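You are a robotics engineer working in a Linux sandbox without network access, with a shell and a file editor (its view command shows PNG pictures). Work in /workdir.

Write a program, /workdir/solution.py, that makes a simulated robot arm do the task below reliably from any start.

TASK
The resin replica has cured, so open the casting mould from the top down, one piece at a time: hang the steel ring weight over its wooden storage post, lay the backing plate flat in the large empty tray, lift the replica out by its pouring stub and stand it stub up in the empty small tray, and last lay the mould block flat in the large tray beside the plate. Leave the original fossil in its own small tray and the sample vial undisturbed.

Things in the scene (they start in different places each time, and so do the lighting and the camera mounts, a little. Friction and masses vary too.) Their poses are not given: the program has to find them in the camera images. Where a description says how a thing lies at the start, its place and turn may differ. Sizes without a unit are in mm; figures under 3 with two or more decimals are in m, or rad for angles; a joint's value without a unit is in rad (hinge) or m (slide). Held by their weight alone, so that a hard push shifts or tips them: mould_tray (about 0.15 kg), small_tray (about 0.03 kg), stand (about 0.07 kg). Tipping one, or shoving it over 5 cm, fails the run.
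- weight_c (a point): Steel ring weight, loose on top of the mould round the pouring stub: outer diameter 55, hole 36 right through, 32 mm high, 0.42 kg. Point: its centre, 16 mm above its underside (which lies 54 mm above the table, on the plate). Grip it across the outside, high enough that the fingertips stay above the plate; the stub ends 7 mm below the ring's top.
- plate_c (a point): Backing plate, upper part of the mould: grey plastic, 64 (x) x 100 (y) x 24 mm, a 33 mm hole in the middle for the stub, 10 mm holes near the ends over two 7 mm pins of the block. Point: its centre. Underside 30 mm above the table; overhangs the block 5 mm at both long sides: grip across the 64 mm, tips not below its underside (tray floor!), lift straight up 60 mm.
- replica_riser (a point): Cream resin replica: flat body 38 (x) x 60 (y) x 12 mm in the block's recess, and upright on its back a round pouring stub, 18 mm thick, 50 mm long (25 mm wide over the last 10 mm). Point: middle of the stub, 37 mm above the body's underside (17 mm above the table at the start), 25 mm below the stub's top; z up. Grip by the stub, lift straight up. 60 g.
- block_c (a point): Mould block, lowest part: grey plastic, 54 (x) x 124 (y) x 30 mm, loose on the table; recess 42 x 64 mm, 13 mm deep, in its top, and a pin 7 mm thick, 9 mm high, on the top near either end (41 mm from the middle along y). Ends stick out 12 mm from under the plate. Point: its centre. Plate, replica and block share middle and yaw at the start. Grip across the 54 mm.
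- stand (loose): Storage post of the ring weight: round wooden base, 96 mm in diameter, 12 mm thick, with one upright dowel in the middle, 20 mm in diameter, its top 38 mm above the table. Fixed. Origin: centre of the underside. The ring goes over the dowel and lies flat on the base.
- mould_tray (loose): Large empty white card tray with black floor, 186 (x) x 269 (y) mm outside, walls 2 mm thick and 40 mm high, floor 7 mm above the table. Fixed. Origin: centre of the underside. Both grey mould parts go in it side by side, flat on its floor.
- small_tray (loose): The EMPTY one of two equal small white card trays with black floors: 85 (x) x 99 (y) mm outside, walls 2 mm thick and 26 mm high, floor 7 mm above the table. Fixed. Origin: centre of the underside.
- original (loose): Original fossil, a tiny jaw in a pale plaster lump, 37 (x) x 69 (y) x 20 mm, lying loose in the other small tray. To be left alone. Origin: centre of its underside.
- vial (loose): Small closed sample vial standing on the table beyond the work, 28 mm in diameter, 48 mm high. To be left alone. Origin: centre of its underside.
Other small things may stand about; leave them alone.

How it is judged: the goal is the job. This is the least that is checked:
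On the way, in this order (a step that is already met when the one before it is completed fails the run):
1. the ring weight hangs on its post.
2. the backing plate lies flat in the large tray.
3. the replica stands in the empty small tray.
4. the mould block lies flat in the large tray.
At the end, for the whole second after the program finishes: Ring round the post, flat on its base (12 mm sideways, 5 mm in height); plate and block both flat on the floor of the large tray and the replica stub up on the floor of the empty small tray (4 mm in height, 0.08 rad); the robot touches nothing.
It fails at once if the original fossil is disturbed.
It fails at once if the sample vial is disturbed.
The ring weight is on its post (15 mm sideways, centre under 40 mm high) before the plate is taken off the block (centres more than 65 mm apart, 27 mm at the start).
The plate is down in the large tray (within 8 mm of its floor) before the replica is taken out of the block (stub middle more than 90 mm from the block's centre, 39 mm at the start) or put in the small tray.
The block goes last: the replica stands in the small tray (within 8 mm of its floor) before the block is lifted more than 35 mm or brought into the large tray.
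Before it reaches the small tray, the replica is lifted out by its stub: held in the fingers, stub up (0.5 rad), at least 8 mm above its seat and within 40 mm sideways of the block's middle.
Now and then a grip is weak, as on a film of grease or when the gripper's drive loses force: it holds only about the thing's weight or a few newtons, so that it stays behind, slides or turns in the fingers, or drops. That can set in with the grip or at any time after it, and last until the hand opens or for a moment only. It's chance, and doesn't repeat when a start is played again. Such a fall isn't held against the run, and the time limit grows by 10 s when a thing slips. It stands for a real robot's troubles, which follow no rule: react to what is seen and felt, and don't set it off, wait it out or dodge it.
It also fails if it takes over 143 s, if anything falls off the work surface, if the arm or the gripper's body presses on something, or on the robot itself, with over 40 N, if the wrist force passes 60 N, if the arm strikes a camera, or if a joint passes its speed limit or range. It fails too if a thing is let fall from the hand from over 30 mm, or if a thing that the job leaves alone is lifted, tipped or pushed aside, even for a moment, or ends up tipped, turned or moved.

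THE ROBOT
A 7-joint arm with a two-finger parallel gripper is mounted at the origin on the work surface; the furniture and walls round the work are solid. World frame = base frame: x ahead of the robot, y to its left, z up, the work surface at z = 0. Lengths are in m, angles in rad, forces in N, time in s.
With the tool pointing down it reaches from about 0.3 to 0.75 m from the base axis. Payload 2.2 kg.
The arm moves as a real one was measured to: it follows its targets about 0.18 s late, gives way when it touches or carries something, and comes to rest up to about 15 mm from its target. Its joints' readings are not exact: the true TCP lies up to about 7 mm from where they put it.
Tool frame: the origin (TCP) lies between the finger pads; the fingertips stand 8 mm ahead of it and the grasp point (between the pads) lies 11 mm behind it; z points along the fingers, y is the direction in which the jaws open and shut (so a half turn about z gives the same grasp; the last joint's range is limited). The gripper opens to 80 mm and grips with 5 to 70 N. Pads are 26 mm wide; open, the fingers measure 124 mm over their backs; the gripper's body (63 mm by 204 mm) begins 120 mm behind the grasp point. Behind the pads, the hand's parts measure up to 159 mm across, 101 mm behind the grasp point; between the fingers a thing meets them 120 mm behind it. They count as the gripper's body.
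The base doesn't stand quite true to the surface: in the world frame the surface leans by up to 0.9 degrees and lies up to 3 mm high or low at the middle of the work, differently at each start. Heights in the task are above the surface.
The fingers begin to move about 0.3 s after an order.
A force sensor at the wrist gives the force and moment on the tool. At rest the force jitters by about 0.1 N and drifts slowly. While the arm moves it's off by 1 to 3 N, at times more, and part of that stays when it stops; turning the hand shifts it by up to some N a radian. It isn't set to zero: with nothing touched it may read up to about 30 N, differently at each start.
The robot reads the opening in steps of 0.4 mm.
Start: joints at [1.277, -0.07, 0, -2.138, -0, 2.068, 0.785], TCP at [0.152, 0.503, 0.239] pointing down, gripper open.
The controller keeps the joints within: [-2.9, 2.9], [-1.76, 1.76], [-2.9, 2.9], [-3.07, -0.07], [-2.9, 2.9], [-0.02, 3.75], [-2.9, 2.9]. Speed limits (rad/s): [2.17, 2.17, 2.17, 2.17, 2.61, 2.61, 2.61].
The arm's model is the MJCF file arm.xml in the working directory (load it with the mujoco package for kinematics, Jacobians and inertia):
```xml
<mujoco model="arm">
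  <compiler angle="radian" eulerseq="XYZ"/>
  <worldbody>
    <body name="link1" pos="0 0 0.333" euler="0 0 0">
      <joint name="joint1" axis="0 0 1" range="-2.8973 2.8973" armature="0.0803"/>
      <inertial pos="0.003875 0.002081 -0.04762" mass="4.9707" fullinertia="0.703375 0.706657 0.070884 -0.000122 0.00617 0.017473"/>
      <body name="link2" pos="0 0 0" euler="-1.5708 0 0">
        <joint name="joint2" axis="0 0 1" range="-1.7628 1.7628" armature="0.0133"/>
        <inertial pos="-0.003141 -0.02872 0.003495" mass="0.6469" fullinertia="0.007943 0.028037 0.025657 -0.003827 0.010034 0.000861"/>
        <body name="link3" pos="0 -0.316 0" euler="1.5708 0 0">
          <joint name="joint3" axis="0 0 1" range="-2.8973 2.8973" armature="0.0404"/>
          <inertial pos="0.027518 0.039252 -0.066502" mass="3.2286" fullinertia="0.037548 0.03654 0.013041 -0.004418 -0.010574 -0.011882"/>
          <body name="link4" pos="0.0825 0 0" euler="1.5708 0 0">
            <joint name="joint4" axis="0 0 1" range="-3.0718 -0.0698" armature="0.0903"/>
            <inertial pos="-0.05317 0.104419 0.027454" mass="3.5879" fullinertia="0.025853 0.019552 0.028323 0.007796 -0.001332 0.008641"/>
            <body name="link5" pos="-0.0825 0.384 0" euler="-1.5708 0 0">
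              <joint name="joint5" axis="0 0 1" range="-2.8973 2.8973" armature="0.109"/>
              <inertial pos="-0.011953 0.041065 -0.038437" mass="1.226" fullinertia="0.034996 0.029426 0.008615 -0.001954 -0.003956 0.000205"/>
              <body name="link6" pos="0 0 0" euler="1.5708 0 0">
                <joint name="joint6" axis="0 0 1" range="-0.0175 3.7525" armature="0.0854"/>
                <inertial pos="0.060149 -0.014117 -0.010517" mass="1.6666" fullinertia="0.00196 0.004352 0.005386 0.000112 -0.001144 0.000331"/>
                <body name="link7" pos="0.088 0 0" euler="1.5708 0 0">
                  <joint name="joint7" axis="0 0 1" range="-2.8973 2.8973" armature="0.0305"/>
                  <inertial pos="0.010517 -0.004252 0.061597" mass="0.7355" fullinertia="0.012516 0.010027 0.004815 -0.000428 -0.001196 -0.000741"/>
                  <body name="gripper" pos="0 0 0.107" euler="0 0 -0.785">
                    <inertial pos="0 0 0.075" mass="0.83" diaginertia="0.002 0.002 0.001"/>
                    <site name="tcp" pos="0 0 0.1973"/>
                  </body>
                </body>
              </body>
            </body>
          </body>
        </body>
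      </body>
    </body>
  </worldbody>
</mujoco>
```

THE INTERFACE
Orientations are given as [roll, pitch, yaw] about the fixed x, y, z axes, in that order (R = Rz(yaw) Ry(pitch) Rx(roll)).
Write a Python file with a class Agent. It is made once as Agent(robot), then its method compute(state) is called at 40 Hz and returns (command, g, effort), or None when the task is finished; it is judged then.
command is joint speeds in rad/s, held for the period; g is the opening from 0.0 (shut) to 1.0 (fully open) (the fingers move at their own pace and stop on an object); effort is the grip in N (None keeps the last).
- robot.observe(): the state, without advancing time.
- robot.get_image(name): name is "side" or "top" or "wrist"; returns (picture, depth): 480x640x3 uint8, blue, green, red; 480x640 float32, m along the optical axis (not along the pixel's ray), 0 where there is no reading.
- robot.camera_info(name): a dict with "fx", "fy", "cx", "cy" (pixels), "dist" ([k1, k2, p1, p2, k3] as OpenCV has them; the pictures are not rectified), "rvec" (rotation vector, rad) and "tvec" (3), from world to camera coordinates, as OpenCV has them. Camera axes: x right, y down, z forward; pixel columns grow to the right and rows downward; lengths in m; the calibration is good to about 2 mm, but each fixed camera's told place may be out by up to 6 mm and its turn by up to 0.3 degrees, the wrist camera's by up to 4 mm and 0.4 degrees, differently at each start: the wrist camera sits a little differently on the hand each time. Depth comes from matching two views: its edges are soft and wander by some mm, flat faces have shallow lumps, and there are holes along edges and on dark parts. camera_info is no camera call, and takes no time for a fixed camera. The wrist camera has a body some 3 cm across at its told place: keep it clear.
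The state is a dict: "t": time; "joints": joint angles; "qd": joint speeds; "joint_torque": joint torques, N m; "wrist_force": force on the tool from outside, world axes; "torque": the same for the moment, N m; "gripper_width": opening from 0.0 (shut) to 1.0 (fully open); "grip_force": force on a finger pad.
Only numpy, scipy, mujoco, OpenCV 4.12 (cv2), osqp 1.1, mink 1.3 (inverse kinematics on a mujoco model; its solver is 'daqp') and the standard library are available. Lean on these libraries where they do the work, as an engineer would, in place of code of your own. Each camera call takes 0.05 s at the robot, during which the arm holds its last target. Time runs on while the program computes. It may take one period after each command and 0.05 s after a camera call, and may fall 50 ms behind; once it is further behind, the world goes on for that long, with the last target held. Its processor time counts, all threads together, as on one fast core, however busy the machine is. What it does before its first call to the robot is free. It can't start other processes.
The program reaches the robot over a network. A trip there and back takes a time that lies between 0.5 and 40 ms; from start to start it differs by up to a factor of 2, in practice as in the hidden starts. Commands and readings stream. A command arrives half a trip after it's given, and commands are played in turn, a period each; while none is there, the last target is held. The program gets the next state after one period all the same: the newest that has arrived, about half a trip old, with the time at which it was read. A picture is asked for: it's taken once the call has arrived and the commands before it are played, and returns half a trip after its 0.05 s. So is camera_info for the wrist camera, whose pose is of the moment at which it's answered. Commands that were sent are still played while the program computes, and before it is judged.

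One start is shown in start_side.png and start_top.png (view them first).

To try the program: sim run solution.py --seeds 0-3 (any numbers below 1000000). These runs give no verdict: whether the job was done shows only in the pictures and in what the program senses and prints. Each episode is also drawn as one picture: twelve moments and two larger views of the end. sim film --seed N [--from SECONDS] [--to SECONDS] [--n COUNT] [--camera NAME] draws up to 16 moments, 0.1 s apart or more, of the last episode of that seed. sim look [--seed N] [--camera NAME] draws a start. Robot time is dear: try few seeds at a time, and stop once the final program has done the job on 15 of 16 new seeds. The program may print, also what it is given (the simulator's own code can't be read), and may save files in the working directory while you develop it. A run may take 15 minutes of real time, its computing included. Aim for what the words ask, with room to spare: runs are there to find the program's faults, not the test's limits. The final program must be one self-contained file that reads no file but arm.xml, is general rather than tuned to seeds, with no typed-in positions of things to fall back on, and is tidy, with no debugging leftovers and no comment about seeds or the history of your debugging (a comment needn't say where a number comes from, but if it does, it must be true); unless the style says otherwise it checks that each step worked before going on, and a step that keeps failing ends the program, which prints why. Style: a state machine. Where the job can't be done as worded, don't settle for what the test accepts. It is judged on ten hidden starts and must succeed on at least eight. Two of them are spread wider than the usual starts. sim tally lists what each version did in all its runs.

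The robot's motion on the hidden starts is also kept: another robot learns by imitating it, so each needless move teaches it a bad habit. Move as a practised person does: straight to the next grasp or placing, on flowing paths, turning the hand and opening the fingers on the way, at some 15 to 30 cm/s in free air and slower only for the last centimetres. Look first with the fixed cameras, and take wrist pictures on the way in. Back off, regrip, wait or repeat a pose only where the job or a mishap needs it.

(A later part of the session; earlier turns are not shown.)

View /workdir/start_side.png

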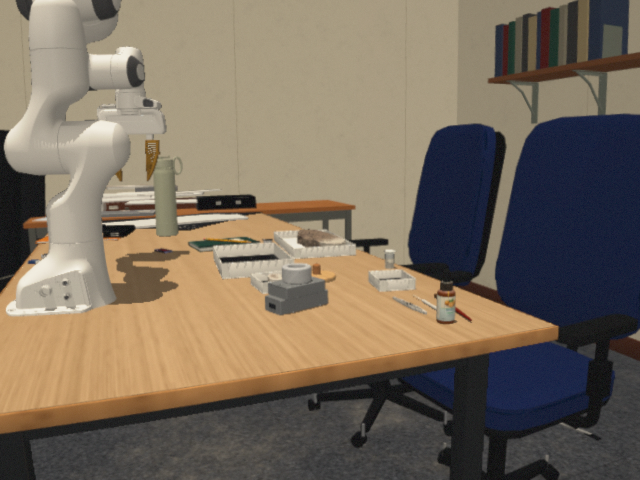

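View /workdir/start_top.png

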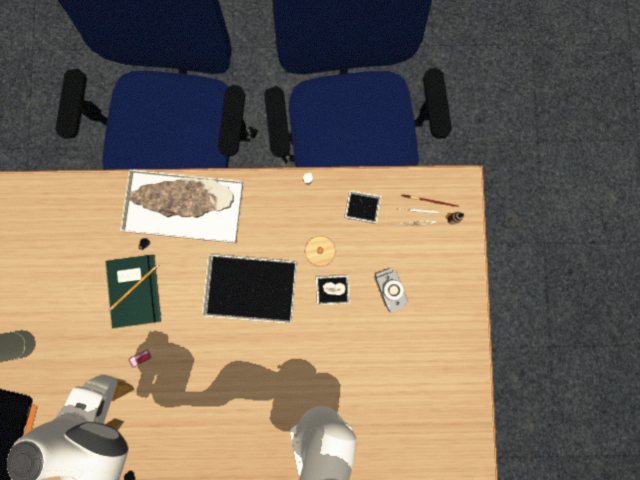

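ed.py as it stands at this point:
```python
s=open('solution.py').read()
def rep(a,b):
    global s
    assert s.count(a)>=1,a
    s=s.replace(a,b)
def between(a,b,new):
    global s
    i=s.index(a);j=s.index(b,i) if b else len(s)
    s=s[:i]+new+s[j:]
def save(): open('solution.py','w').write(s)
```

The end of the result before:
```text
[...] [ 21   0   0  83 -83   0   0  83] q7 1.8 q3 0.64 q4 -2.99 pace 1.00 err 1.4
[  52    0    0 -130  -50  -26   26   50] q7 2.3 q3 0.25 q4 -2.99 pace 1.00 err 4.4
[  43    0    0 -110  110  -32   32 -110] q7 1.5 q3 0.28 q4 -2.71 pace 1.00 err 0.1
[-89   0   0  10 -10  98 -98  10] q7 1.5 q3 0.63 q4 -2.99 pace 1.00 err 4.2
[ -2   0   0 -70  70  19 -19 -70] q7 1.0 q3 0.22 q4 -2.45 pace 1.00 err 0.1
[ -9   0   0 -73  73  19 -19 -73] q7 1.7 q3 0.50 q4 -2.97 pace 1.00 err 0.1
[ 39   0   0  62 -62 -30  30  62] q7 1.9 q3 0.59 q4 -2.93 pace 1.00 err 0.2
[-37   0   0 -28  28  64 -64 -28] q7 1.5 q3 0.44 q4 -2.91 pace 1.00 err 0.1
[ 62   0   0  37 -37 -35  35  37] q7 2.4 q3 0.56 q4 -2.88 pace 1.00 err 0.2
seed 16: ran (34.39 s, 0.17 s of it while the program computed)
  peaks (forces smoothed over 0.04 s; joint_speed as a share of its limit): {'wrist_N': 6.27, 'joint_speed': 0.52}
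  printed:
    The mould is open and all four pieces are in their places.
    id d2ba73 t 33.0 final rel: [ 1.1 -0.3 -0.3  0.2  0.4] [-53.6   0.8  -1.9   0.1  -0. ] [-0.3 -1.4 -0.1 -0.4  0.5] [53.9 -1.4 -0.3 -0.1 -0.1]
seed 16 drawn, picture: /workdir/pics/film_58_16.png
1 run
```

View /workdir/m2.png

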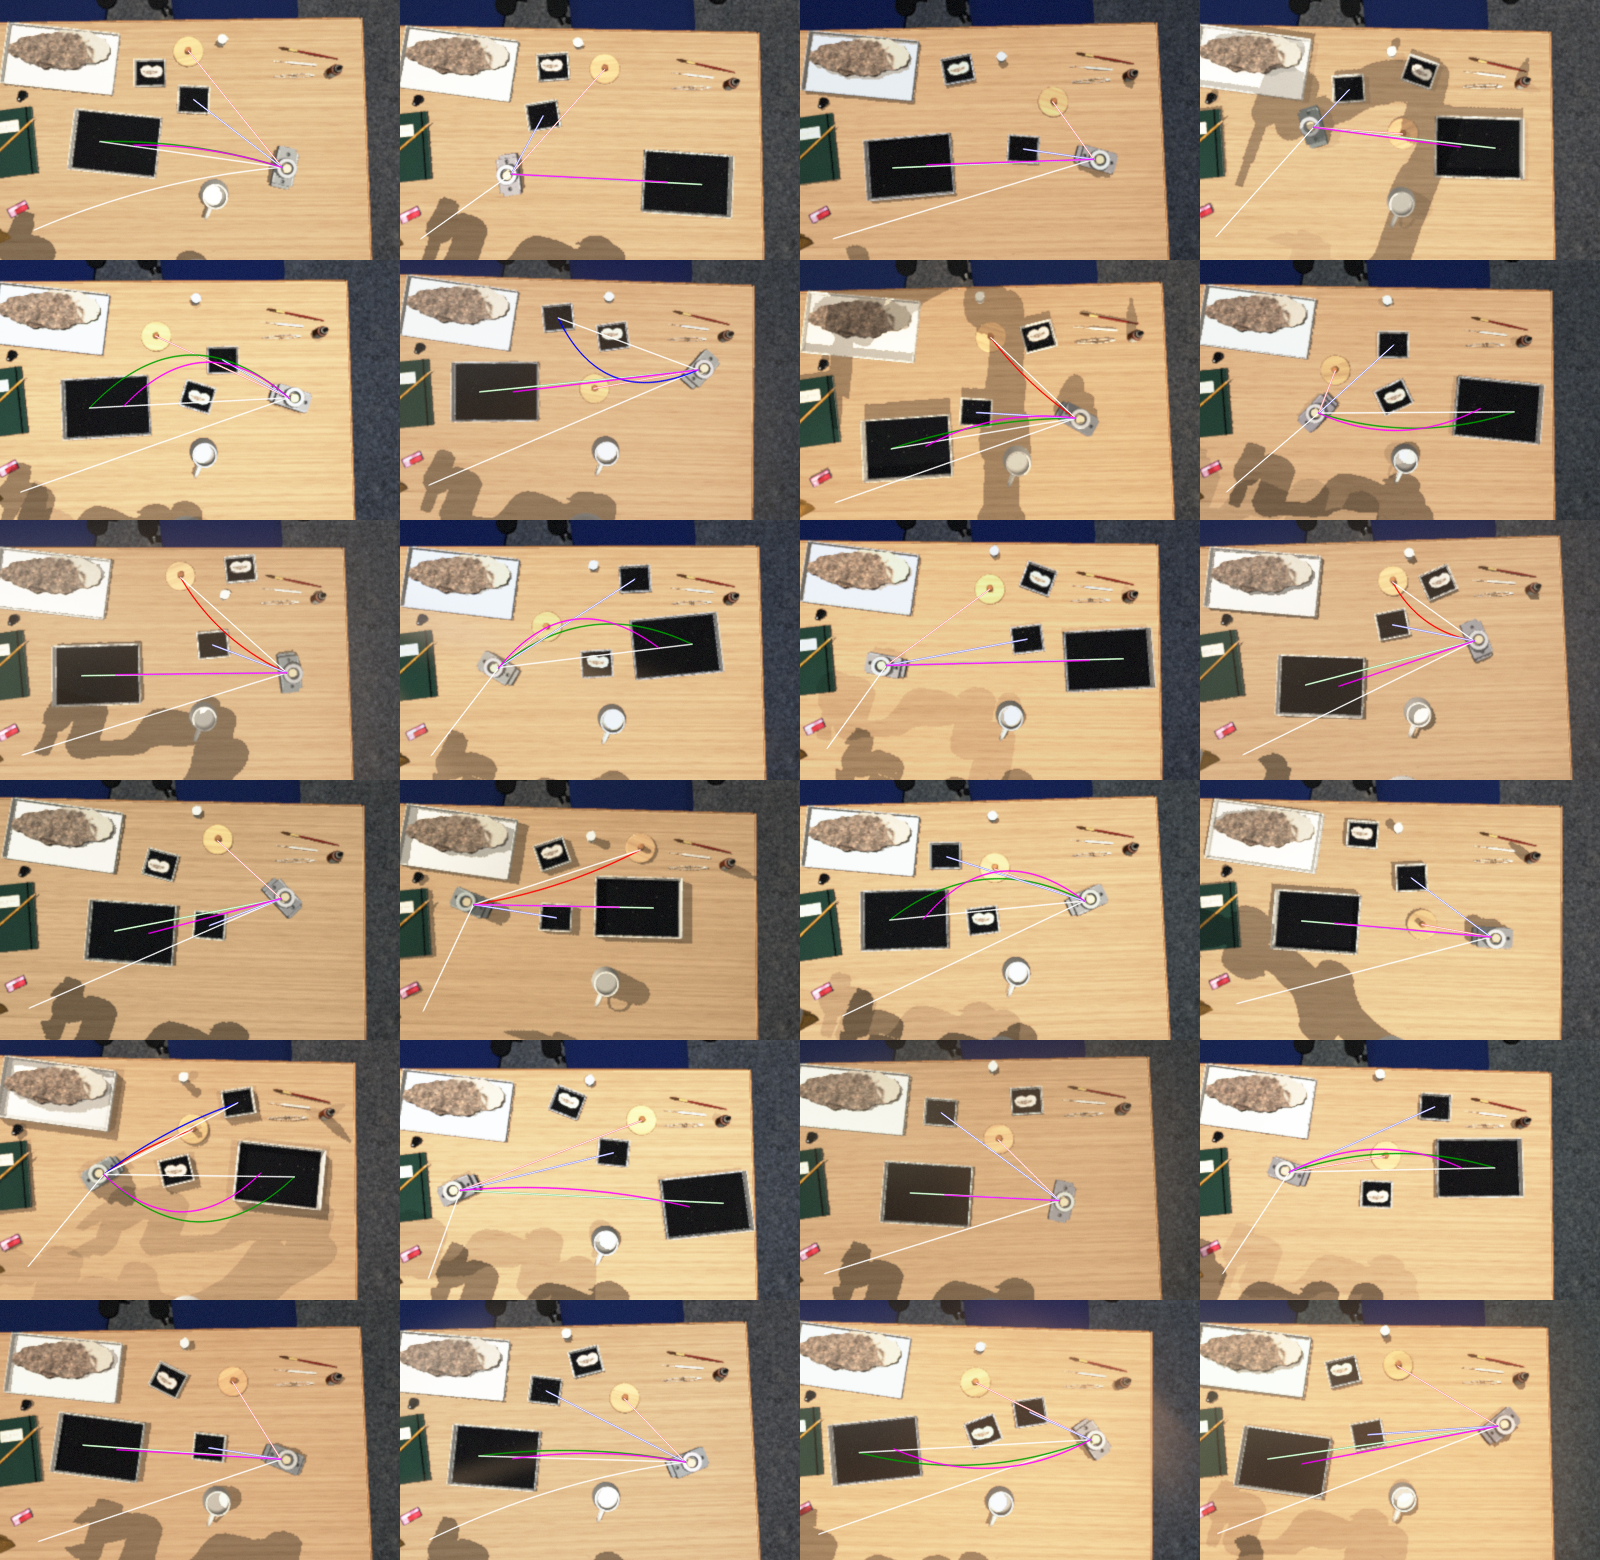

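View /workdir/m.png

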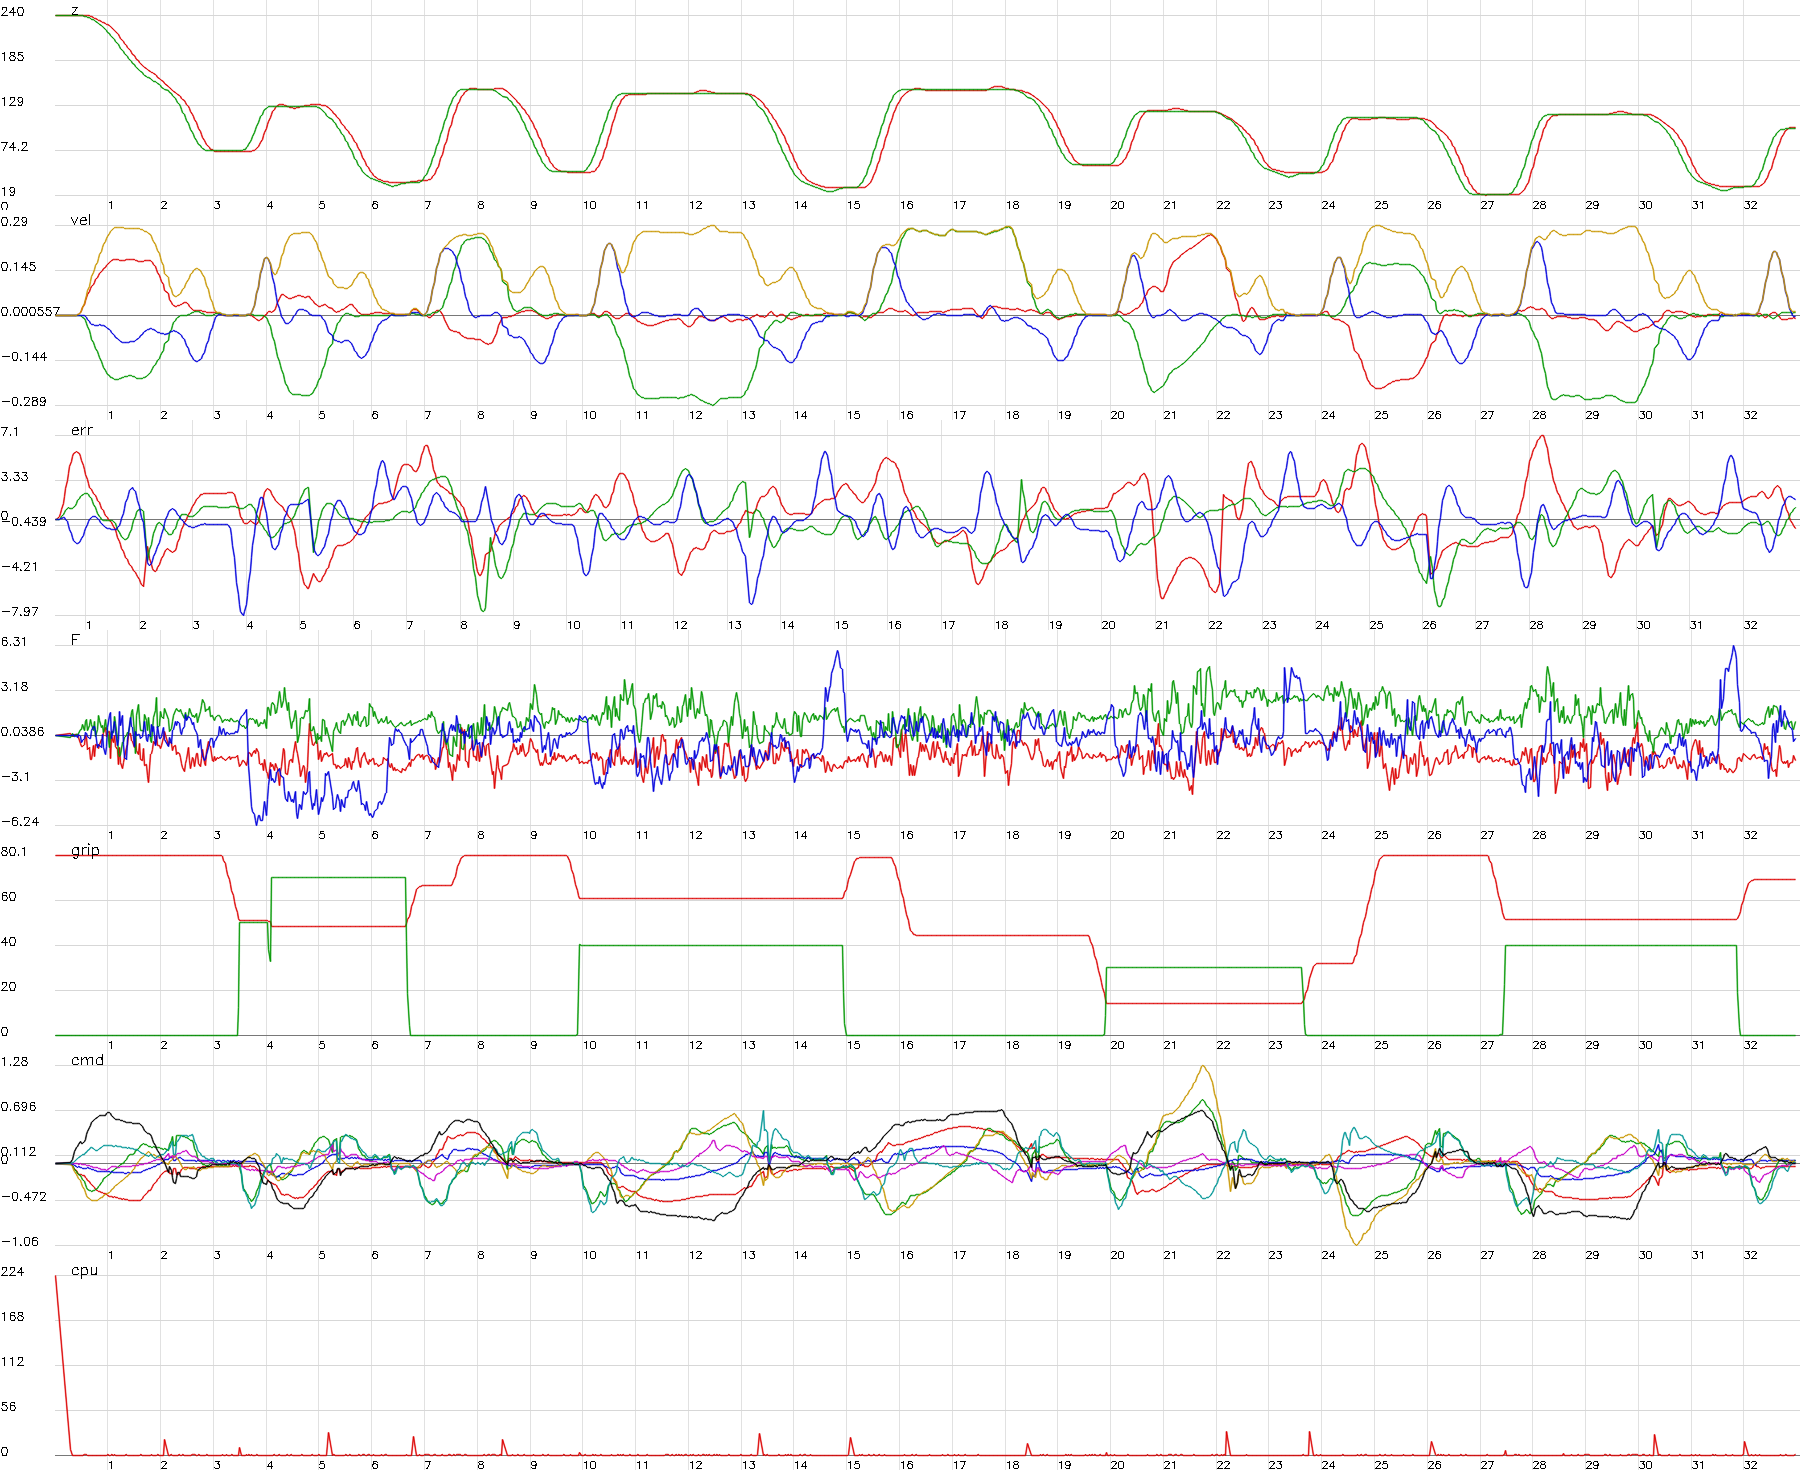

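```bash
cd /workdir && grep -n "radius" solution.py | head -40; grep -n "def route" -A60 solution.py; cat routes.py
```

```text
96:def disc(radius):
97:    return lambda p: np.hypot(p[..., 0], p[..., 1]) - radius
492:        radius = cell * np.hypot(*np.mgrid[-half:half + 1, -half:half + 1])
493:        shape = np.interp(radius, [0.006, 0.014, 0.045, 0.051], [0.036, 0.012, 0.012, 0]).astype(np.float32)
494:        mask = (radius <= cell * half).astype(np.float32)
527:    def top_near(self, xy, radius, but=None):
528:        """The height of the highest thing within a radius of a point or a line of points."""
530:        near = cKDTree(np.atleast_2d(xy)).query(points[:, :2], distance_upper_bound=radius)[0] < radius
552:        radius = np.hypot(p[..., 0], p[..., 1])
554:               & (p[..., 0] > 0.1) & (radius > 0.2) & (radius < 0.85))
976:            radius = np.linalg.norm(line(bend), axis=1)
978:                    + 3 * np.mean(np.maximum(0, np.abs(radius - 0.51) - 0.23)))
1199:        radius, bearing = np.linalg.norm(piece.pose[:2, 3]), np.arctan2(piece.pose[1, 3], piece.pose[0, 3])
1203:        over = np.r_[piece.pose[:2, 3] * np.clip(radius, 0.33, 0.72) / radius, max(0.17, clear),
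965:    def route(self, start, across, berth):
966-        """A line of points across, and its sideways bow: straight, unless that crosses things left alone."""
967-        s = np.linspace(0, 1, 40)[:, None]
968-        side = np.array([-across[1], across[0]])
969-        others = self.scene.others[to_local(self.scene.table, self.scene.others)[:, 2] > 0.018]
970-        tree = cKDTree(others[:, :2])
971-
972-        def line(bend):
973-            return start[:2] + s * across[:2] + 4 * s * (1 - s) * bend * side
974-
975-        def cost(bend):
976-            radius = np.linalg.norm(line(bend), axis=1)
977-            return (0.01 * abs(bend) + np.mean(np.maximum(0, berth - tree.query(line(bend))[0]))
978-                    + 3 * np.mean(np.maximum(0, np.abs(radius - 0.51) - 0.23)))
979-
980-        bend = min(np.arange(-6, 7) * 0.04, key=cost)
981-        return line(bend), np.r_[bend * side, np.zeros(4)]
982-
983-    def travel(self, hover, clear, hang, berth=0.0):
984-        """Plan an arch up, across and down to a hovering pose; returns the time at which the crossing ends.
985-
986-        The hand first rises straight to the height clear. Its lowest point, or that of what it holds,
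987-        hangs by hang below the TCP.
988-        """
989-        start = self.path.goal
990-        across = (hover - start) * [1, 1, 0, 1, 1, 1]
991-        line, bow = self.route(start, across, berth)
992-        arch = min(0.025, 0.2 * np.linalg.norm(across[:2]))
993-        top = max(hover[2] + arch, clear + arch / 2, self.scene.top_near(line, 0.095, self.piece) + CLEARANCE + hang)
994-        crossing = Path.stroke(across, bow=bow, push=0.42)
995-        if start[2] >= top:
996-            crossing = self.path.add(crossing)
997-            risen = self.path.t
998-            self.path.add(Path.stroke(rise(top - start[2]), least=crossing.duration))
999-        else:
1000-            lift = self.path.add(Path.stroke(rise(top - start[2]), speed=0.2))
1001-            crossing = self.path.add(crossing, lift.time_of((clear - start[2]) / (top - start[2])) - 0.1)
1002-            risen = lift.end
1003-        sink = Path.stroke(rise(hover[2] - top), speed=0.2, least=0.8)
1004-        sink = self.path.add(sink, crossing.end - 0.5)
1005-        return max(crossing.end, sink.end - 0.3, risen + 0.2)
1006-
1007-    def approach(self, goal, axis, entry):
1008-        """Plan the last descent along an axis; the hand is lined up by the time it sinks to the height entry."""
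1009-        change = goal - self.path.goal
1010-        down = np.r_[axis * change[2] / axis[2], 0, 0, 0]
1011-        correction = self.path.add(Path.stroke(change - down, speed=0.15, push=0.25, least=0.5))
1012-        descent = Path.stroke(down, speed=0.14, push=0.35)
1013-        to_entry = descent.time_of((self.path.goal[2] - entry) / max(-change[2], 1e-6))
1014-        return self.path.add(descent, correction.end - to_entry - 0.05)
1015-
1016-    def stop_on_contact(self):
1017-        self.arm.touching = True
1018-        self.path.halt(0.15)
1019-        self.path.add(Path.stroke(rise(self.hand[2, 3] - 0.001 - self.path.goal[2]), least=0.4))
1020-
1021-    def retry(self, why, state):
1022-        self.tries += 1
1023-        self.troubled = True
1024-        print(f"{self.piece.name}: {why}")
1025-        return state if self.tries < MAX_TRIES else self.fail(f"{MAX_TRIES} tries with the {self.piece.name} failed")
import solution as S,pickle,glob,numpy as np,cv2
from solution import pose
out=[]
for f in sorted(glob.glob('data/cap_??????.pkl')):
    d=pickle.load(open(f,'rb'));im,dep,c=d['top'];L=S.Lens(c,1)
    a=S.Agent(None);a.sensed=dict(d['st']);a.arm.start(a.sensed);a.path=S.Path(S.coordinates(a.hand))
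    a.mount=np.linalg.inv(a.hand)@S.camera_pose(d['wrist'][2]);a.scene=sc=S.Scene(S.View(L,S.camera_pose(c),im,dep));I=im.copy();turns=[];Q=[]
    def run(col):
        X=[]
        while a.path.t<a.path.end:
            h=a.path.advance(a.arm.pace*S.DT);a.sensed.update(joints=a.arm.plan.q.copy(),t=a.sensed['t']+S.DT);a.arm.follow(h,a.sensed);X.append([*h[:2,3],0]);Q.append([*a.arm.plan.q,a.arm.pace,np.linalg.norm(a.arm.plan.data.site_xpos[0]-h[:3,3])*1e3])
        cv2.polylines(I,[(cv2.projectPoints(np.array(X),c['rvec'],c['tvec'],L.matrix,c['dist'])[0][:,0]*16).astype(np.int32)],False,col,1,cv2.LINE_AA,4)
    for k in range(4):
        a.step=k;y=a.path.goal[3];g=a.grasp_pose();a.travel(g+S.rise(.06),.1,.008);a.approach(g,S.UP,g[2]+.03);run((255,255,255));turns.append(g[3]-y)
        assert abs(g[2]-a.piece.pose[2,3]-a.piece.grip_height)<1e-3,(f,k)
        a.hold(pose(g[:3],g[3]),a.piece.pose);p=a.placing_pose();a.travel(p+S.rise(.06),.1,.02,a.piece.length/2+.025);a.approach(p,S.UP,p[2]+.03);run([(0,0,255),(0,160,0),(255,0,0),(255,0,255)][k]);turns.append(p[3]-g[3]);a.piece.pose=pose(p[:3],p[3])@a.held
    Q=np.array(Q);print(np.degrees(turns).round().astype(int),'q7 %.1f q3 %.2f q4 %.2f pace %.2f err %.1f'%(abs(Q[:,6]).max(),abs(Q[:,2]).max(),Q[:,3].min(),Q[:,7].min(),Q[:,8].max()))
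    out.append(I[140:400,130:530])
cv2.imwrite('m2.png',np.vstack([np.hstack(out[i:i+4]) for i in range(0,24,4)]))
```

```bash
cd /workdir && cp solution.py sol_before_route.py && python - <<'E'
from ed import *
rep('''        def cost(bend):
            radius = np.linalg.norm(line(bend), axis=1)
''','''        inner = min(0.36, *np.linalg.norm(line(0)[[0, -1]], axis=1))

        def cost(bend):
            radius = np.linalg.norm(line(bend), axis=1)
''')
rep('3 * np.mean(np.maximum(0, np.abs(radius - 0.51) - 0.23)))','3 * np.mean(np.abs(radius - np.clip(radius, inner, 0.74))))')
rep('straight, unless that crosses things left alone."""','straight, but clear of the base and of things left alone."""')
save()
E
sed -n 965,984p solution.py; awk 'length>120' solution.py; OMP_NUM_THREADS=1 python routes.py
```

View /workdir/m2.png

```text
    def route(self, start, across, berth):
        """A line of points across, and its sideways bow: straight, but clear of the base and of things left alone."""
        s = np.linspace(0, 1, 40)[:, None]
        side = np.array([-across[1], across[0]])
        others = self.scene.others[to_local(self.scene.table, self.scene.others)[:, 2] > 0.018]
        tree = cKDTree(others[:, :2])

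        def line(bend):
            return start[:2] + s * across[:2] + 4 * s * (1 - s) * bend * side

        inner = min(0.36, *np.linalg.norm(line(0)[[0, -1]], axis=1))

        def cost(bend):
            radius = np.linalg.norm(line(bend), axis=1)
            return (0.01 * abs(bend) + np.mean(np.maximum(0, berth - tree.query(line(bend))[0]))
                    + 3 * np.mean(np.abs(radius - np.clip(radius, inner, 0.74))))

        bend = min(np.arange(-6, 7) * 0.04, key=cost)
        return line(bend), np.r_[bend * side, np.zeros(4)]

[-86   0   0   7  -7 -77  77   7] q7 2.4 q3 0.39 q4 -2.81 pace 0.96 err 0.2
[-66   0   0 -11  11 -87  87 -11] q7 2.4 q3 0.31 q4 -2.85 pace 1.00 err 0.1
[  1   0   0 -70  70  11 -11 -70] q7 1.5 q3 0.45 q4 -2.80 pace 1.00 err 0.2
[-55   0   0 -19  19  77 -77 -19] q7 0.9 q3 0.21 q4 -2.53 pace 1.00 err 0.1
[  0   0   0 -70  70  16 -16 -70] q7 1.4 q3 0.43 q4 -2.74 pace 1.00 err 0.1
[ 66   0   0  43 -43 -42  42  43] q7 2.3 q3 0.45 q4 -2.71 pace 1.00 err 0.2
[-14   0   0 -57  57  27 -27 -57] q7 1.6 q3 0.45 q4 -2.80 pace 1.00 err 0.1
[  61    0    0 -139  -41  -43   43   41] q7 2.3 q3 0.26 q4 -2.84 pace 1.00 err 0.2
[-63   0   0 -10  10  84 -84 -10] q7 1.5 q3 0.39 q4 -2.73 pace 1.00 err 0.2
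[-16   0   0 -52  52  36 -36 -52] q7 1.0 q3 0.21 q4 -2.54 pace 1.00 err 0.2
[  7   0   0 -77  77  17 -17 -77] q7 1.2 q3 0.26 q4 -2.66 pace 1.00 err 0.1
[-52   0   0 -25  25  78 -78 -25] q7 1.6 q3 0.36 q4 -2.73 pace 1.00 err 0.1
[-32   0   0 -44  44  46 -46 -44] q7 1.4 q3 0.37 q4 -2.72 pace 1.00 err 0.1
[  1   0   0 -74  74  13 -13 -74] q7 0.8 q3 0.21 q4 -2.53 pace 1.00 err 0.1
[ 40   0   0  67 -67 -25  25  67] q7 1.8 q3 0.46 q4 -2.75 pace 1.00 err 0.1
[ 21   0   0  83 -83   0   0  83] q7 1.8 q3 0.46 q4 -2.73 pace 1.00 err 0.1
[  52    0    0 -130  -50  -26   26   50] q7 2.3 q3 0.29 q4 -2.57 pace 1.00 err 0.1
[  43    0    0 -110  110  -32   32 -110] q7 1.5 q3 0.28 q4 -2.71 pace 1.00 err 0.1
[-89   0   0  10 -10  98 -98  10] q7 1.5 q3 0.37 q4 -2.82 pace 1.00 err 0.1
[ -2   0   0 -70  70  19 -19 -70] q7 1.0 q3 0.22 q4 -2.45 pace 1.00 err 0.1
[ -9   0   0 -73  73  19 -19 -73] q7 1.7 q3 0.45 q4 -2.80 pace 1.00 err 0.1
[ 39   0   0  62 -62 -30  30  62] q7 1.9 q3 0.50 q4 -2.76 pace 1.00 err 0.1
[-37   0   0 -28  28  64 -64 -28] q7 1.5 q3 0.39 q4 -2.83 pace 1.00 err 0.1
[ 62   0   0  37 -37 -35  35  37] q7 2.3 q3 0.50 q4 -2.78 pace 1.00 err 0.2
```

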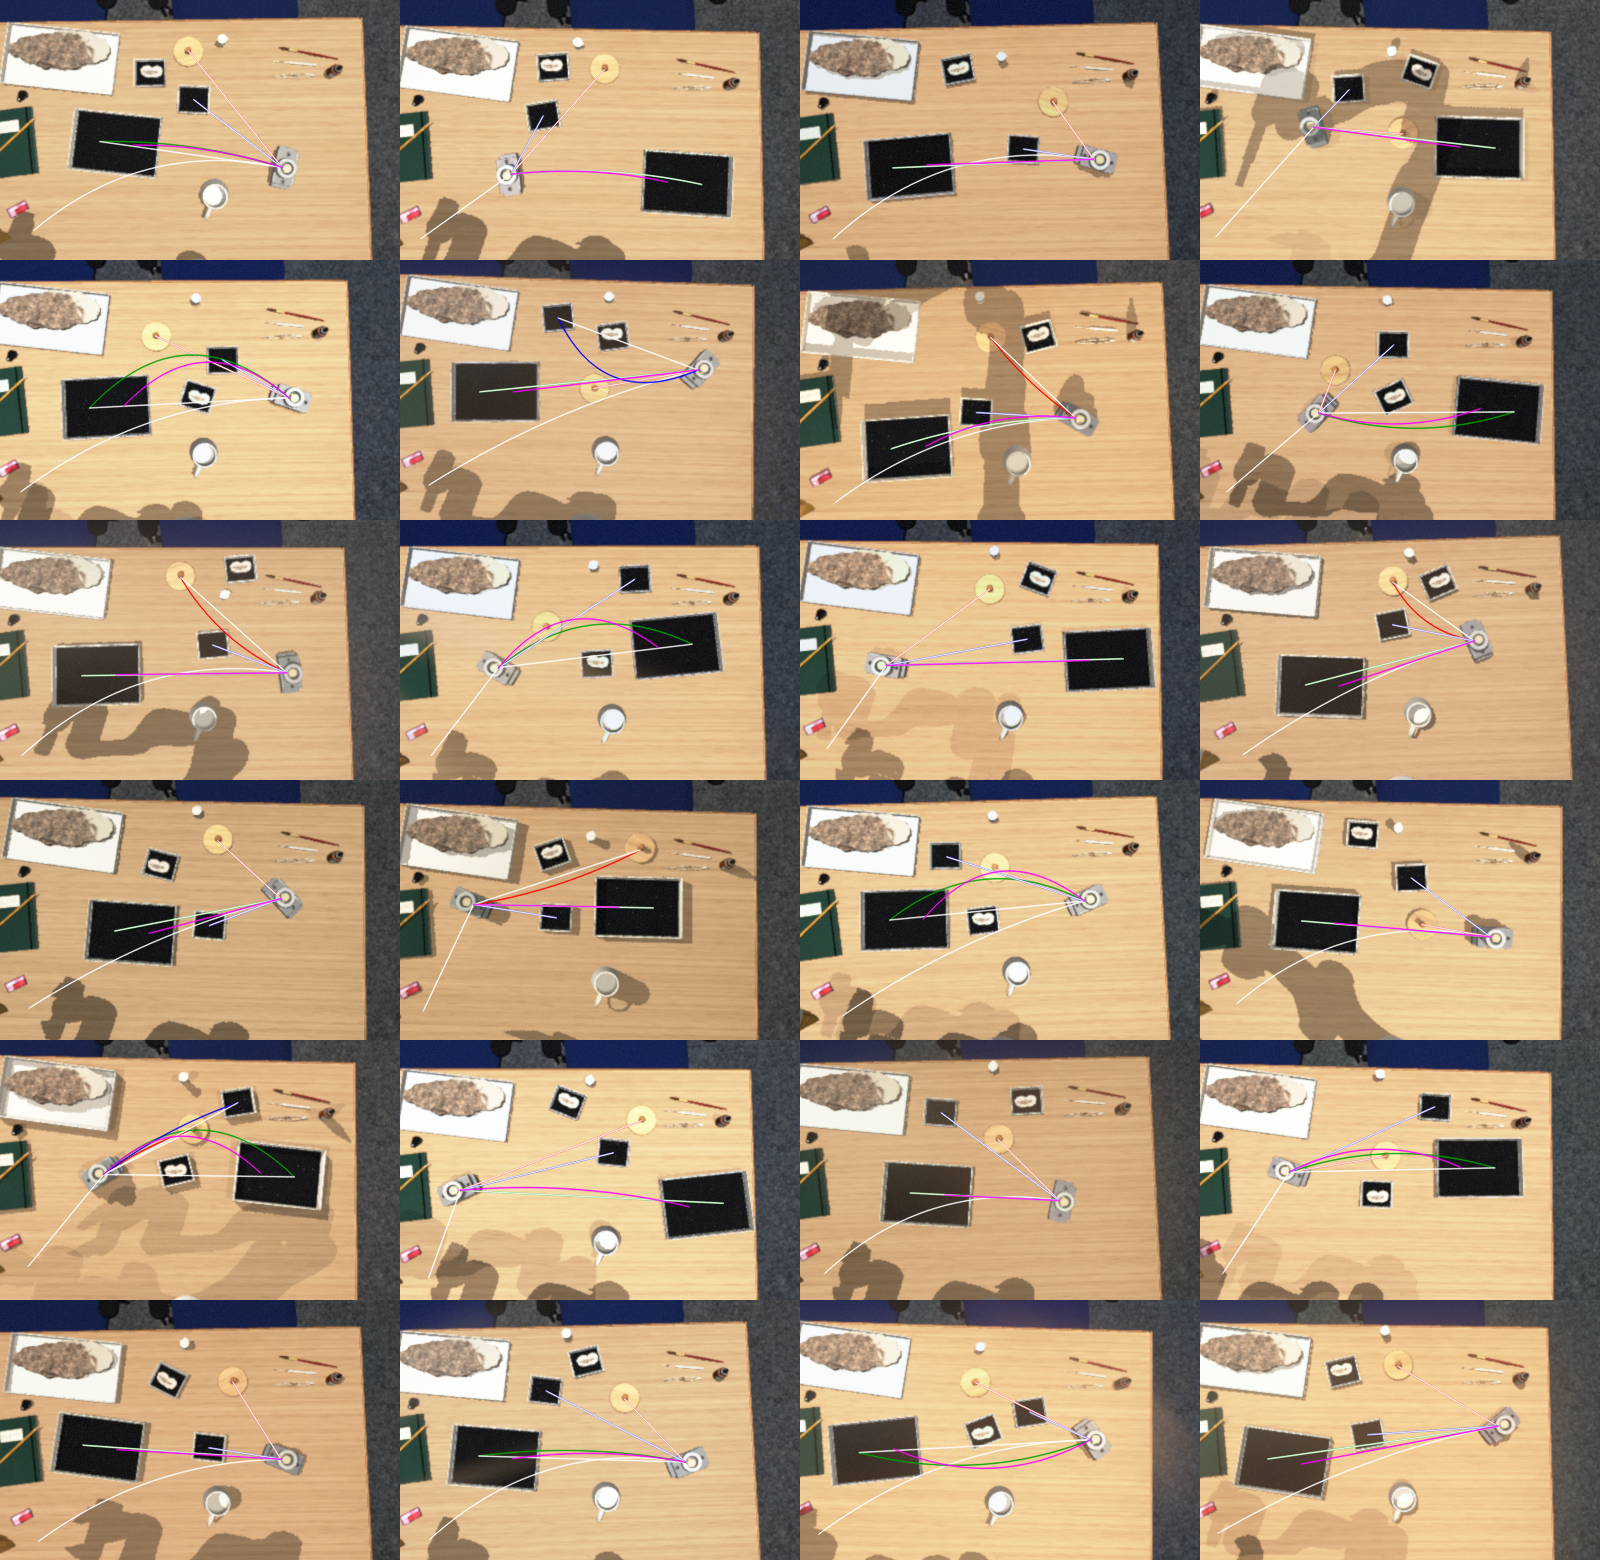

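```bash
cd /workdir && sed -n 1,430p solution.py
```

```bash
cd /workdir && sed -n 430,830p solution.py
```

```bash
cd /workdir && sed -n 830,1230p solution.py
```

```text
"""Open a casting mould from the top down: ring weight, backing plate, replica, block.

The top camera finds everything roughly. One wrist picture on the way in to each grasp or
placing corrects the move, and another confirms each placing. Agent is the state machine.

Poses are 4x4 matrices in the frame of the joint readings. A piece's frame lies at the centre
of its underside, with x along its length and y in the direction in which it is gripped.
"""
from collections import deque, namedtuple
from dataclasses import dataclass
from enum import Enum, auto
from functools import cached_property
from itertools import product
from typing import Callable

import cv2
import mink
import mujoco
import numpy as np
from scipy.optimize import least_squares
from scipy.spatial import cKDTree
from scipy.spatial.transform import Rotation

DT = 0.025
UP = np.array([0.0, 0.0, 1.0])

MAX_OPENING = 0.080
TIP = 0.008             # fingertips ahead of the TCP
PAD = 0.013             # half the pads' width
FINGER = 0.022          # a finger's thickness
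FINGER_BACK = 0.0104    # behind the TCP, where a finger's outline is 10 mm from its inner face
MAX_EFFORT = 70

CRUISE = 0.27           # m/s in free air
CREEP = 0.025           # m/s just before a piece touches down
TURN_RATE = 1.2         # rad/s
CLEARANCE = 0.030       # kept over things that are passed
LEVEL = 0.10            # a measured tilt below this counts as level
MAX_LEAN = 1.15         # of the hand from the vertical
NEUTRAL = 0.785         # the hand's yaw from its bearing when the last joint is at zero
MAX_TRIES = 6           # per piece


# ---------------------------------------------------------------------------------- geometry

def pose(xyz=(0, 0, 0), yaw=0.0, tilt=(0, 0)):
    """The pose turned by yaw about z and then tilted by a horizontal rotation vector."""
    out = np.eye(4)
    out[:3, :3] = (Rotation.from_rotvec([*tilt, 0]) * Rotation.from_rotvec(yaw * UP)).as_matrix()
    out[:3, 3] = xyz
    return out


def tilt_of(axis):
    """The horizontal rotation vector that takes z to the given axis."""
    side = np.array([-axis[1], axis[0]])
    size = np.linalg.norm(side)
    return side * np.arctan2(size, axis[2]) / max(size, 1e-9)


def coordinates(frame):
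    """The inverse of pose(): x, y, z, yaw and the two tilts."""
    tilt = tilt_of(frame[:3, 2])
    flat = pose(tilt=-tilt) @ frame
    return np.r_[frame[:3, 3], np.arctan2(flat[1, 0], flat[0, 0]), tilt]


def lean(frame):
    return np.arccos(np.clip(frame[2, 2], -1, 1))


def levelled(frame):
    """The frame, without its tilt if that is within the error of measurement."""
    return pose(frame[:3, 3], coordinates(frame)[3]) if lean(frame) < LEVEL else frame


def to_local(frame, points):
    frame = frame.astype(points.dtype)
    return (points - frame[:3, 3]) @ frame[:3, :3]


def to_world(frame, points):
    frame = frame.astype(points.dtype)
    return points @ frame[:3, :3].T + frame[:3, 3]


def thin(points, count):
    return points[::max(1, len(points) // count)]


def corner(a, b):
    """Signed distance to the meet of two regions whose borders cross at right angles."""
    return np.hypot(np.maximum(a, 0), np.maximum(b, 0)) + np.minimum(np.maximum(a, b), 0)


def disc(radius):
    return lambda p: np.hypot(p[..., 0], p[..., 1]) - radius


def rectangle(length, width):
    return lambda p: corner(np.abs(p[..., 0]) - length / 2, np.abs(p[..., 1]) - width / 2)


def holed(outline, hole):
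    return lambda p: np.maximum(outline(p), -hole(p))


# The hand frame is the tool frame turned half round x: like a piece's frame, it has z up.
TOOL_TO_HAND = np.diag([1.0, -1.0, -1.0, 1.0])


# ------------------------------------------------------------------------------------ things

@dataclass(eq=False)
class Piece:
    name: str
    layers: list            # (outline, bottom, top), from the bottom up
    length: float
    width: float            # where it is gripped
    grip_height: float      # of the TCP above its underside
    effort: float
    round_grip: bool = False
    reversible: bool = True     # it lies flat either way up
    pose: np.ndarray = None

    @property
    def height(self):
        return self.layers[-1][2]

    def turned_over(self, frame):
        return frame @ pose((0, 0, self.height), tilt=(np.pi, 0))

    @property
    def opening(self):
        return min(self.width + 0.026, MAX_OPENING)

    def distance(self, p):
        """Signed distance from points in the piece's frame to its surface."""
        return np.min([corner(outline(p), np.abs(p[..., 2] - (low + high) / 2) - (high - low) / 2)
                       for outline, low, high in self.layers], axis=0)

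    @cached_property
    def body(self):
        """Points that fill the piece, in its own frame."""
        grid = np.mgrid[-0.06:0.061:0.005, -0.03:0.031:0.005, 0:self.height:7j].reshape(3, -1).T
        return grid[self.distance(grid) < 0.0005]


@dataclass(eq=False)
class Place:
    name: str
    floor: Callable         # outline of the face that pieces are put on
    level: float            # that face's height above the table
    rise: float             # height of the walls or the dowel above that face
    walled: bool
    pose: np.ndarray = None

    @cached_property
    def body(self):
        """Points on its upper surface, in its own frame."""
        grid = np.mgrid[-0.14:0.14:0.004, -0.1:0.1:0.004, 0:1].reshape(3, -1).T
        inside = self.floor(grid)
        raised = inside > -0.0011 if self.walled else disc(0.011)(grid) < 0
        return (grid + np.outer(raised, self.rise * UP))[inside < 0.003]


def make_pieces():
    ring = Piece("ring weight", [(holed(disc(0.0275), disc(0.018)), 0, 0.032)],
                 length=0.055, width=0.055, grip_height=0.014, effort=50, round_grip=True)
    plate = Piece("backing plate", [(holed(rectangle(0.100, 0.064), disc(0.0165)), 0, 0.024)],
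                  length=0.100, width=0.064, grip_height=0.013, effort=40)
    replica = Piece("replica", [(rectangle(0.060, 0.038), 0, 0.012), (disc(0.009), 0.012, 0.052),
                                (disc(0.0125), 0.052, 0.062)],
                    length=0.060, width=0.018, grip_height=0.034, effort=30, round_grip=True, reversible=False)
    block = Piece("mould block", [(rectangle(0.124, 0.054), 0, 0.017),
                                  (holed(rectangle(0.124, 0.054), rectangle(0.064, 0.042)), 0.017, 0.030)],
                  length=0.124, width=0.054, grip_height=0.015, effort=40, reversible=False)
    return ring, plate, replica, block


SEATS = (0.054, 0.030, 0.017, 0.0)      # the pieces' undersides in the closed mould
LARGE_FLOOR = (0.265, 0.182)
SMALL_FLOOR = (0.095, 0.081)
SLOT = 0.052                            # plate and block lie this far from the large tray's middle


# -------------------------------------------------------------------------------- perception

class Lens:
    """The rays of a camera's pixels (every step-th of them), scaled to unit depth."""

    def __init__(self, info, step):
        matrix = np.array([[info["fx"], 0, info["cx"]], [0, info["fy"], info["cy"]], [0, 0, 1]])
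        u, v = np.meshgrid(np.arange(0.0, 640, step), np.arange(0.0, 480, step))
        flat = cv2.undistortPoints(np.dstack([u, v]).reshape(-1, 1, 2), matrix, np.asarray(info["dist"]))
        self.rays = np.dstack([flat.reshape(*u.shape, 2), np.ones(u.shape)]).astype(np.float32)
        self.step, self.matrix, self.distortion = step, matrix, np.asarray(info["dist"])


def camera_pose(info):
    out = np.eye(4)
    out[:3, :3] = Rotation.from_rotvec(np.ravel(info["rvec"])).as_matrix()
    out[:3, 3] = np.ravel(info["tvec"])
    return np.linalg.inv(out)


class View:
    """One picture as a grid of points."""

    def __init__(self, lens, camera, picture, depth):
        self.depth = depth = depth[::lens.step, ::lens.step]
        self.lens, self.camera = lens, camera
        self.picture = picture[::lens.step, ::lens.step]
        self.valid = depth > 0
        self.points = to_world(camera, lens.rays * depth[..., None])
        self.fingers = np.zeros_like(self.valid)

    def mask_fingers(self, hand, opening):
        p = to_local(hand, self.points)
        self.fingers = (self.valid & (np.abs(p[..., 0]) < PAD + 0.003) & (p[..., 2] > -TIP - 0.003)
                        & (np.abs(p[..., 1]) > opening / 2 - 0.002)
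                        & (np.abs(p[..., 1]) < opening / 2 + 0.012 + 0.6 * p[..., 2]))
        self.valid &= ~self.fingers

    def hits(self, frame):
        """Where the pixels' rays meet the frame's xy plane."""
        eye = (np.linalg.inv(frame) @ self.camera).astype(np.float32)
        rays = self.lens.rays @ eye[:3, :3].T
        return eye[:2, 3] - rays[..., :2] * (eye[2, 3] / np.minimum(rays[..., 2:], -1e-3))

    def evidence(self, piece, frame, table):
        """The share of a piece at this pose that the picture confirms, less thrice the share it sees through."""
        body = to_world(frame, thin(piece.body, 400))
        if to_local(table, body)[:, 2].min() < -0.012:
            return 0.0
        p = to_local(self.camera, body)
        pixels = cv2.projectPoints(p, np.zeros(3), np.zeros(3), self.lens.matrix, self.lens.distortion)[0][:, 0]
        u, v = np.clip(np.rint(pixels / self.lens.step), 0, np.array(self.depth.shape[::-1]) - 1).astype(int).T
        confirmed = np.abs(piece.distance(to_local(frame, self.points[v, u]))) < 0.004
        through = cv2.erode(self.depth, np.ones((3, 3)))[v, u] > p[:, 2] + 0.005
        return np.sum((confirmed - 3 * through)[self.valid[v, u]]) / max(np.sum(self.valid[v, u]), 0.3 * len(p))


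def grow(mask, pixels):
    return cv2.dilate(mask.astype(np.uint8), np.ones((2 * pixels + 1,) * 2, np.uint8)) > 0


def shrink(mask, pixels):
    return ~grow(~mask, pixels)


def blobs(mask, least):
    count, labels, stats, _ = cv2.connectedComponentsWithStats(mask.astype(np.uint8), connectivity=4)
    return [labels == k for k in range(1, count) if stats[k, cv2.CC_STAT_AREA] >= least]


def bounding_box(points):
    """Centre, length, width and yaw of the least rectangle round points seen from above."""
    centre, (a, b), angle = cv2.minAreaRect(np.float32(points[:, :2] * 1000))
    return np.array(centre) / 1000, max(a, b) / 1000, min(a, b) / 1000, np.radians(angle + 90 * (a < b))


def finger_offset(view):
    """The shift that corrects the wrist camera's told place, from the open fingers' known shape.

    The view is in the hand frame. The fingers' inner faces give y, their front faces x, and
    their sloping backs, seen against the table, z.
    """
    p, eye = view.points, view.camera[:3, 3]
    finger = view.valid & (p[..., 2] > -0.03)
    core = shrink(finger, 2) & (p[..., 2] > 0.005) & (p[..., 2] < 0.05)
    shifts = []
    for side in (-1, 1):
        own = side * p[..., 1] > 0
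        q = p[core & own]
        inner = np.median(side * q[(np.abs(q[:, 0]) < 0.006) & (side * q[:, 1] < 0.047), 1])
        front = np.percentile(q[side * q[:, 1] > inner + 0.002, 0], 90)
        rays = p[finger & own] - eye
        q = eye + rays * ((front - eye[0]) / rays[:, :1])
        across = side * q[:, 1] - inner
        back = [np.percentile(q[np.abs(across - d) < 0.0005, 2], 0.5) for d in np.arange(0.004, 0.0161, 0.002)]
        shifts.append([PAD - front, side * (MAX_OPENING / 2 - inner), FINGER_BACK - np.mean(back)])
    return np.clip(np.mean(shifts, axis=0), -0.006, 0.006)


def dominant_plane(points, tolerance, max_tilt):
    """(a, b, c) of the plane z = a x + b y + c that holds most of the points."""
    points = thin(points, 600).astype(float)
    design = np.c_[points[:, :2], np.ones(len(points))]
    triples = np.random.default_rng(0).integers(len(points), size=(150, 3))
    planes = (np.linalg.pinv(design[triples]) @ points[triples, 2:])[..., 0]
    support = (np.abs(planes @ design.T - points[:, 2]) < tolerance).sum(axis=1)
    plane = planes[np.argmax(support * (np.hypot(planes[:, 0], planes[:, 1]) < np.tan(max_tilt)))]
    for _ in range(3):
        near = np.abs(design @ plane - points[:, 2]) < 1.5 * tolerance
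        plane = np.linalg.lstsq(design[near], points[near, 2], rcond=None)[0]
    return plane


def settle_on_face(view, outline, frame, band, max_tilt):
    """The frame moved into the flat face that is seen within its outline, or None."""
    p = to_local(frame, view.points)
    p = p[view.valid & (np.abs(p[..., 2]) < band)]
    inside = outline(p)
    p = p[inside < (0 if np.sum(inside < 0) > 100 else 0.025)]
    if len(p) < 40:
        return None
    a, b, c = dominant_plane(p, 0.0012, max_tilt)
    return frame @ pose((0, 0, c), tilt=tilt_of([-a, -b, 1]))


def align(points, outline, reach):
    """The shift and turn that lay an outline on points, and how many of them it then meets."""
    points = thin(points[np.abs(outline(points)) < reach + 0.008], 200).astype(float)
    if len(points) < 15:
        return np.eye(4), 0
    steps = np.linspace(-reach, reach, 17)
    shifts = np.dstack(np.meshgrid(steps, steps)).reshape(-1, 2)
    cost = np.minimum(np.abs(outline(points - shifts[:, None])), 0.005).mean(axis=1)
    start = shifts[np.argmin(cost + 0.02 * np.linalg.norm(shifts, axis=1))]

    def misses(x):
        c, s = np.cos(x[2]), np.sin(x[2])
        return outline((points - x[:2]) @ np.array([[c, -s], [s, c]]))

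    fit = least_squares(lambda x: np.r_[misses(x), 0.1 * x[:2], 0.005 * x[2]], np.r_[start, 0.0],
                        loss="cauchy", f_scale=0.0015, x_scale=(1, 1, 20), xtol=1e-3, max_nfev=15)
    return pose((*fit.x[:2], 0), fit.x[2]), np.sum(np.abs(misses(fit.x)) < 0.0025)


def fit_face(view, outline, frame, reach=0.02, band=0.014, max_tilt=0.3):
    """The pose of a raised flat face near the given one, or None if it is not seen there."""
    frame = settle_on_face(view, outline, frame, band, max_tilt)
    if frame is None:
        return None
    height = to_local(frame, view.points)[..., 2]
    hidden = grow(view.fingers | (view.valid & (height > 0.004)), 2)
    on = view.valid & ~hidden & (np.abs(height) < 0.003)
    past = view.valid & ~hidden & (height < -0.003)
    near_on, near_past = (cv2.GaussianBlur(m.astype(np.float32), (0, 0), 1.3) for m in (on, past))
    edge = ~hidden & (np.minimum(near_on, near_past) > np.maximum(0.06, 0.4 * np.maximum(near_on, near_past)))
    hits = view.hits(frame)
    shift, met = align(hits[edge], outline, reach)
    inside = outline((hits - shift[:2, 3]) @ shift[:2, :2]) < -0.0015
    if met < 25 or np.sum(inside & on) < max(40, 8 * np.sum(inside & past)):
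        return None
    return frame @ shift


def fit_piece(view, piece, guess, layer=-1, **limits):
    """A piece's pose from the top face of one of its layers, or None."""
    outline, _, height = piece.layers[layer]
    top = pose((0, 0, height))
    eye = to_local(guess @ top, view.camera[:3, 3])
    if eye[2] < 0.65 * np.linalg.norm(eye):     # the face is seen too much from the side
        return None
    found = fit_face(view, outline, guess @ top, **limits)
    return None if found is None else found @ np.linalg.inv(top)


def fit_place(view, place, knocked):
    """A place's pose from the edge of its base or the rim of its walls, or None."""
    reach = 0.045 if knocked else 0.02
    if not place.walled:
        return fit_face(view, place.floor, place.pose, reach, max_tilt=0.06)
    frame = settle_on_face(view, place.floor, place.pose, 0.014, 0.06)
    if frame is None:
        return None
    p = to_local(frame, view.points)
    rim = p[view.valid & (p[..., 2] > place.rise - 0.007) & (p[..., 2] < place.rise + 0.003)]
    rim = thin(rim[np.abs(place.floor(rim)) < reach + 0.01], 200)
    best, most = None, 25
    for turn in (0, np.pi / 2, 0.3, -0.3, 0.6, -0.6)[:6 if knocked else 2]:     # the sides may have been mixed up
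        shift, met = align(to_local(pose(yaw=turn), rim)[:, :2], lambda q: place.floor(q) - 0.001, reach)
        if met > most:
            best, most = frame @ pose(yaw=turn) @ shift, 1.25 * met
    return best


def fit_solid(view, points, piece, guesses, table):
    """The pose, however tilted, that lays the piece's surface on the points, or None."""
    if len(points) < 100:
        return None
    points = thin(points, 250).astype(float)
    middle = pose((0, 0, piece.height / 2))
    best, best_score = None, 0.5
    for guess in guesses:
        local = to_local(guess @ middle, points)

        def misses(x):
            return piece.distance((local - x[:3]) @ cv2.Rodrigues(x[3:])[0] + middle[:3, 3])

        x = np.zeros(6)
        for scale in (0.006, 0.0015):
            x = least_squares(misses, x, loss="cauchy", f_scale=scale, x_scale=(1, 1, 1, 30, 30, 30),
                              xtol=1e-3, ftol=1e-2, max_nfev=15).x
        change = pose(x[:3])
        change[:3, :3] = cv2.Rodrigues(x[3:])[0]
        found = guess @ middle @ change @ np.linalg.inv(middle)
        score = np.mean(np.exp(-(misses(x) / 0.003) ** 2)) * view.evidence(piece, found, table)
        if score > best_score:
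            best, best_score = found, score
    return piece.turned_over(best) if best is not None and piece.reversible and best[2, 2] < 0 else best


def resting_guesses(points, piece):
    """Poses in which a piece may lie among the points: face up, and the best of many turned any way."""
    centre, _, _, yaw = bounding_box(points)
    points = thin(points, 120).astype(float)
    top = points[:, 2].max()
    turns = Rotation.random(1500, random_state=0).as_matrix()
    bodies = thin(piece.body, 150) @ turns.transpose(0, 2, 1)
    spots = (points.min(axis=0) + points.max(axis=0) - bodies.min(axis=1) - bodies.max(axis=1)) / 2
    spots[:, 2] = top - bodies[..., 2].max(axis=1)
    misses = np.minimum(np.abs(piece.distance((points - spots[:, None]) @ turns)), 0.012).mean(axis=1)
    guesses = [pose((*centre, top - piece.height), yaw + turn) for turn in (0, np.pi / 2)]
    for k in np.argsort(misses)[:18]:
        guesses.append(pose(spots[k]))
        guesses[-1][:3, :3] = turns[k]
    return guesses


class Scene:
    """Where everything is, first as the top camera sees it."""

    def __init__(self, view):
        self.pieces = self.ring, self.plate, self.replica, self.block = make_pieces()
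        self.post = Place("storage post", disc(0.048), 0.012, 0.026, False)
        self.large_tray = Place("large tray", rectangle(*LARGE_FLOOR), 0.007, 0.033, True)
        self.small_tray = Place("empty small tray", rectangle(*SMALL_FLOOR), 0.007, 0.019, True)
```

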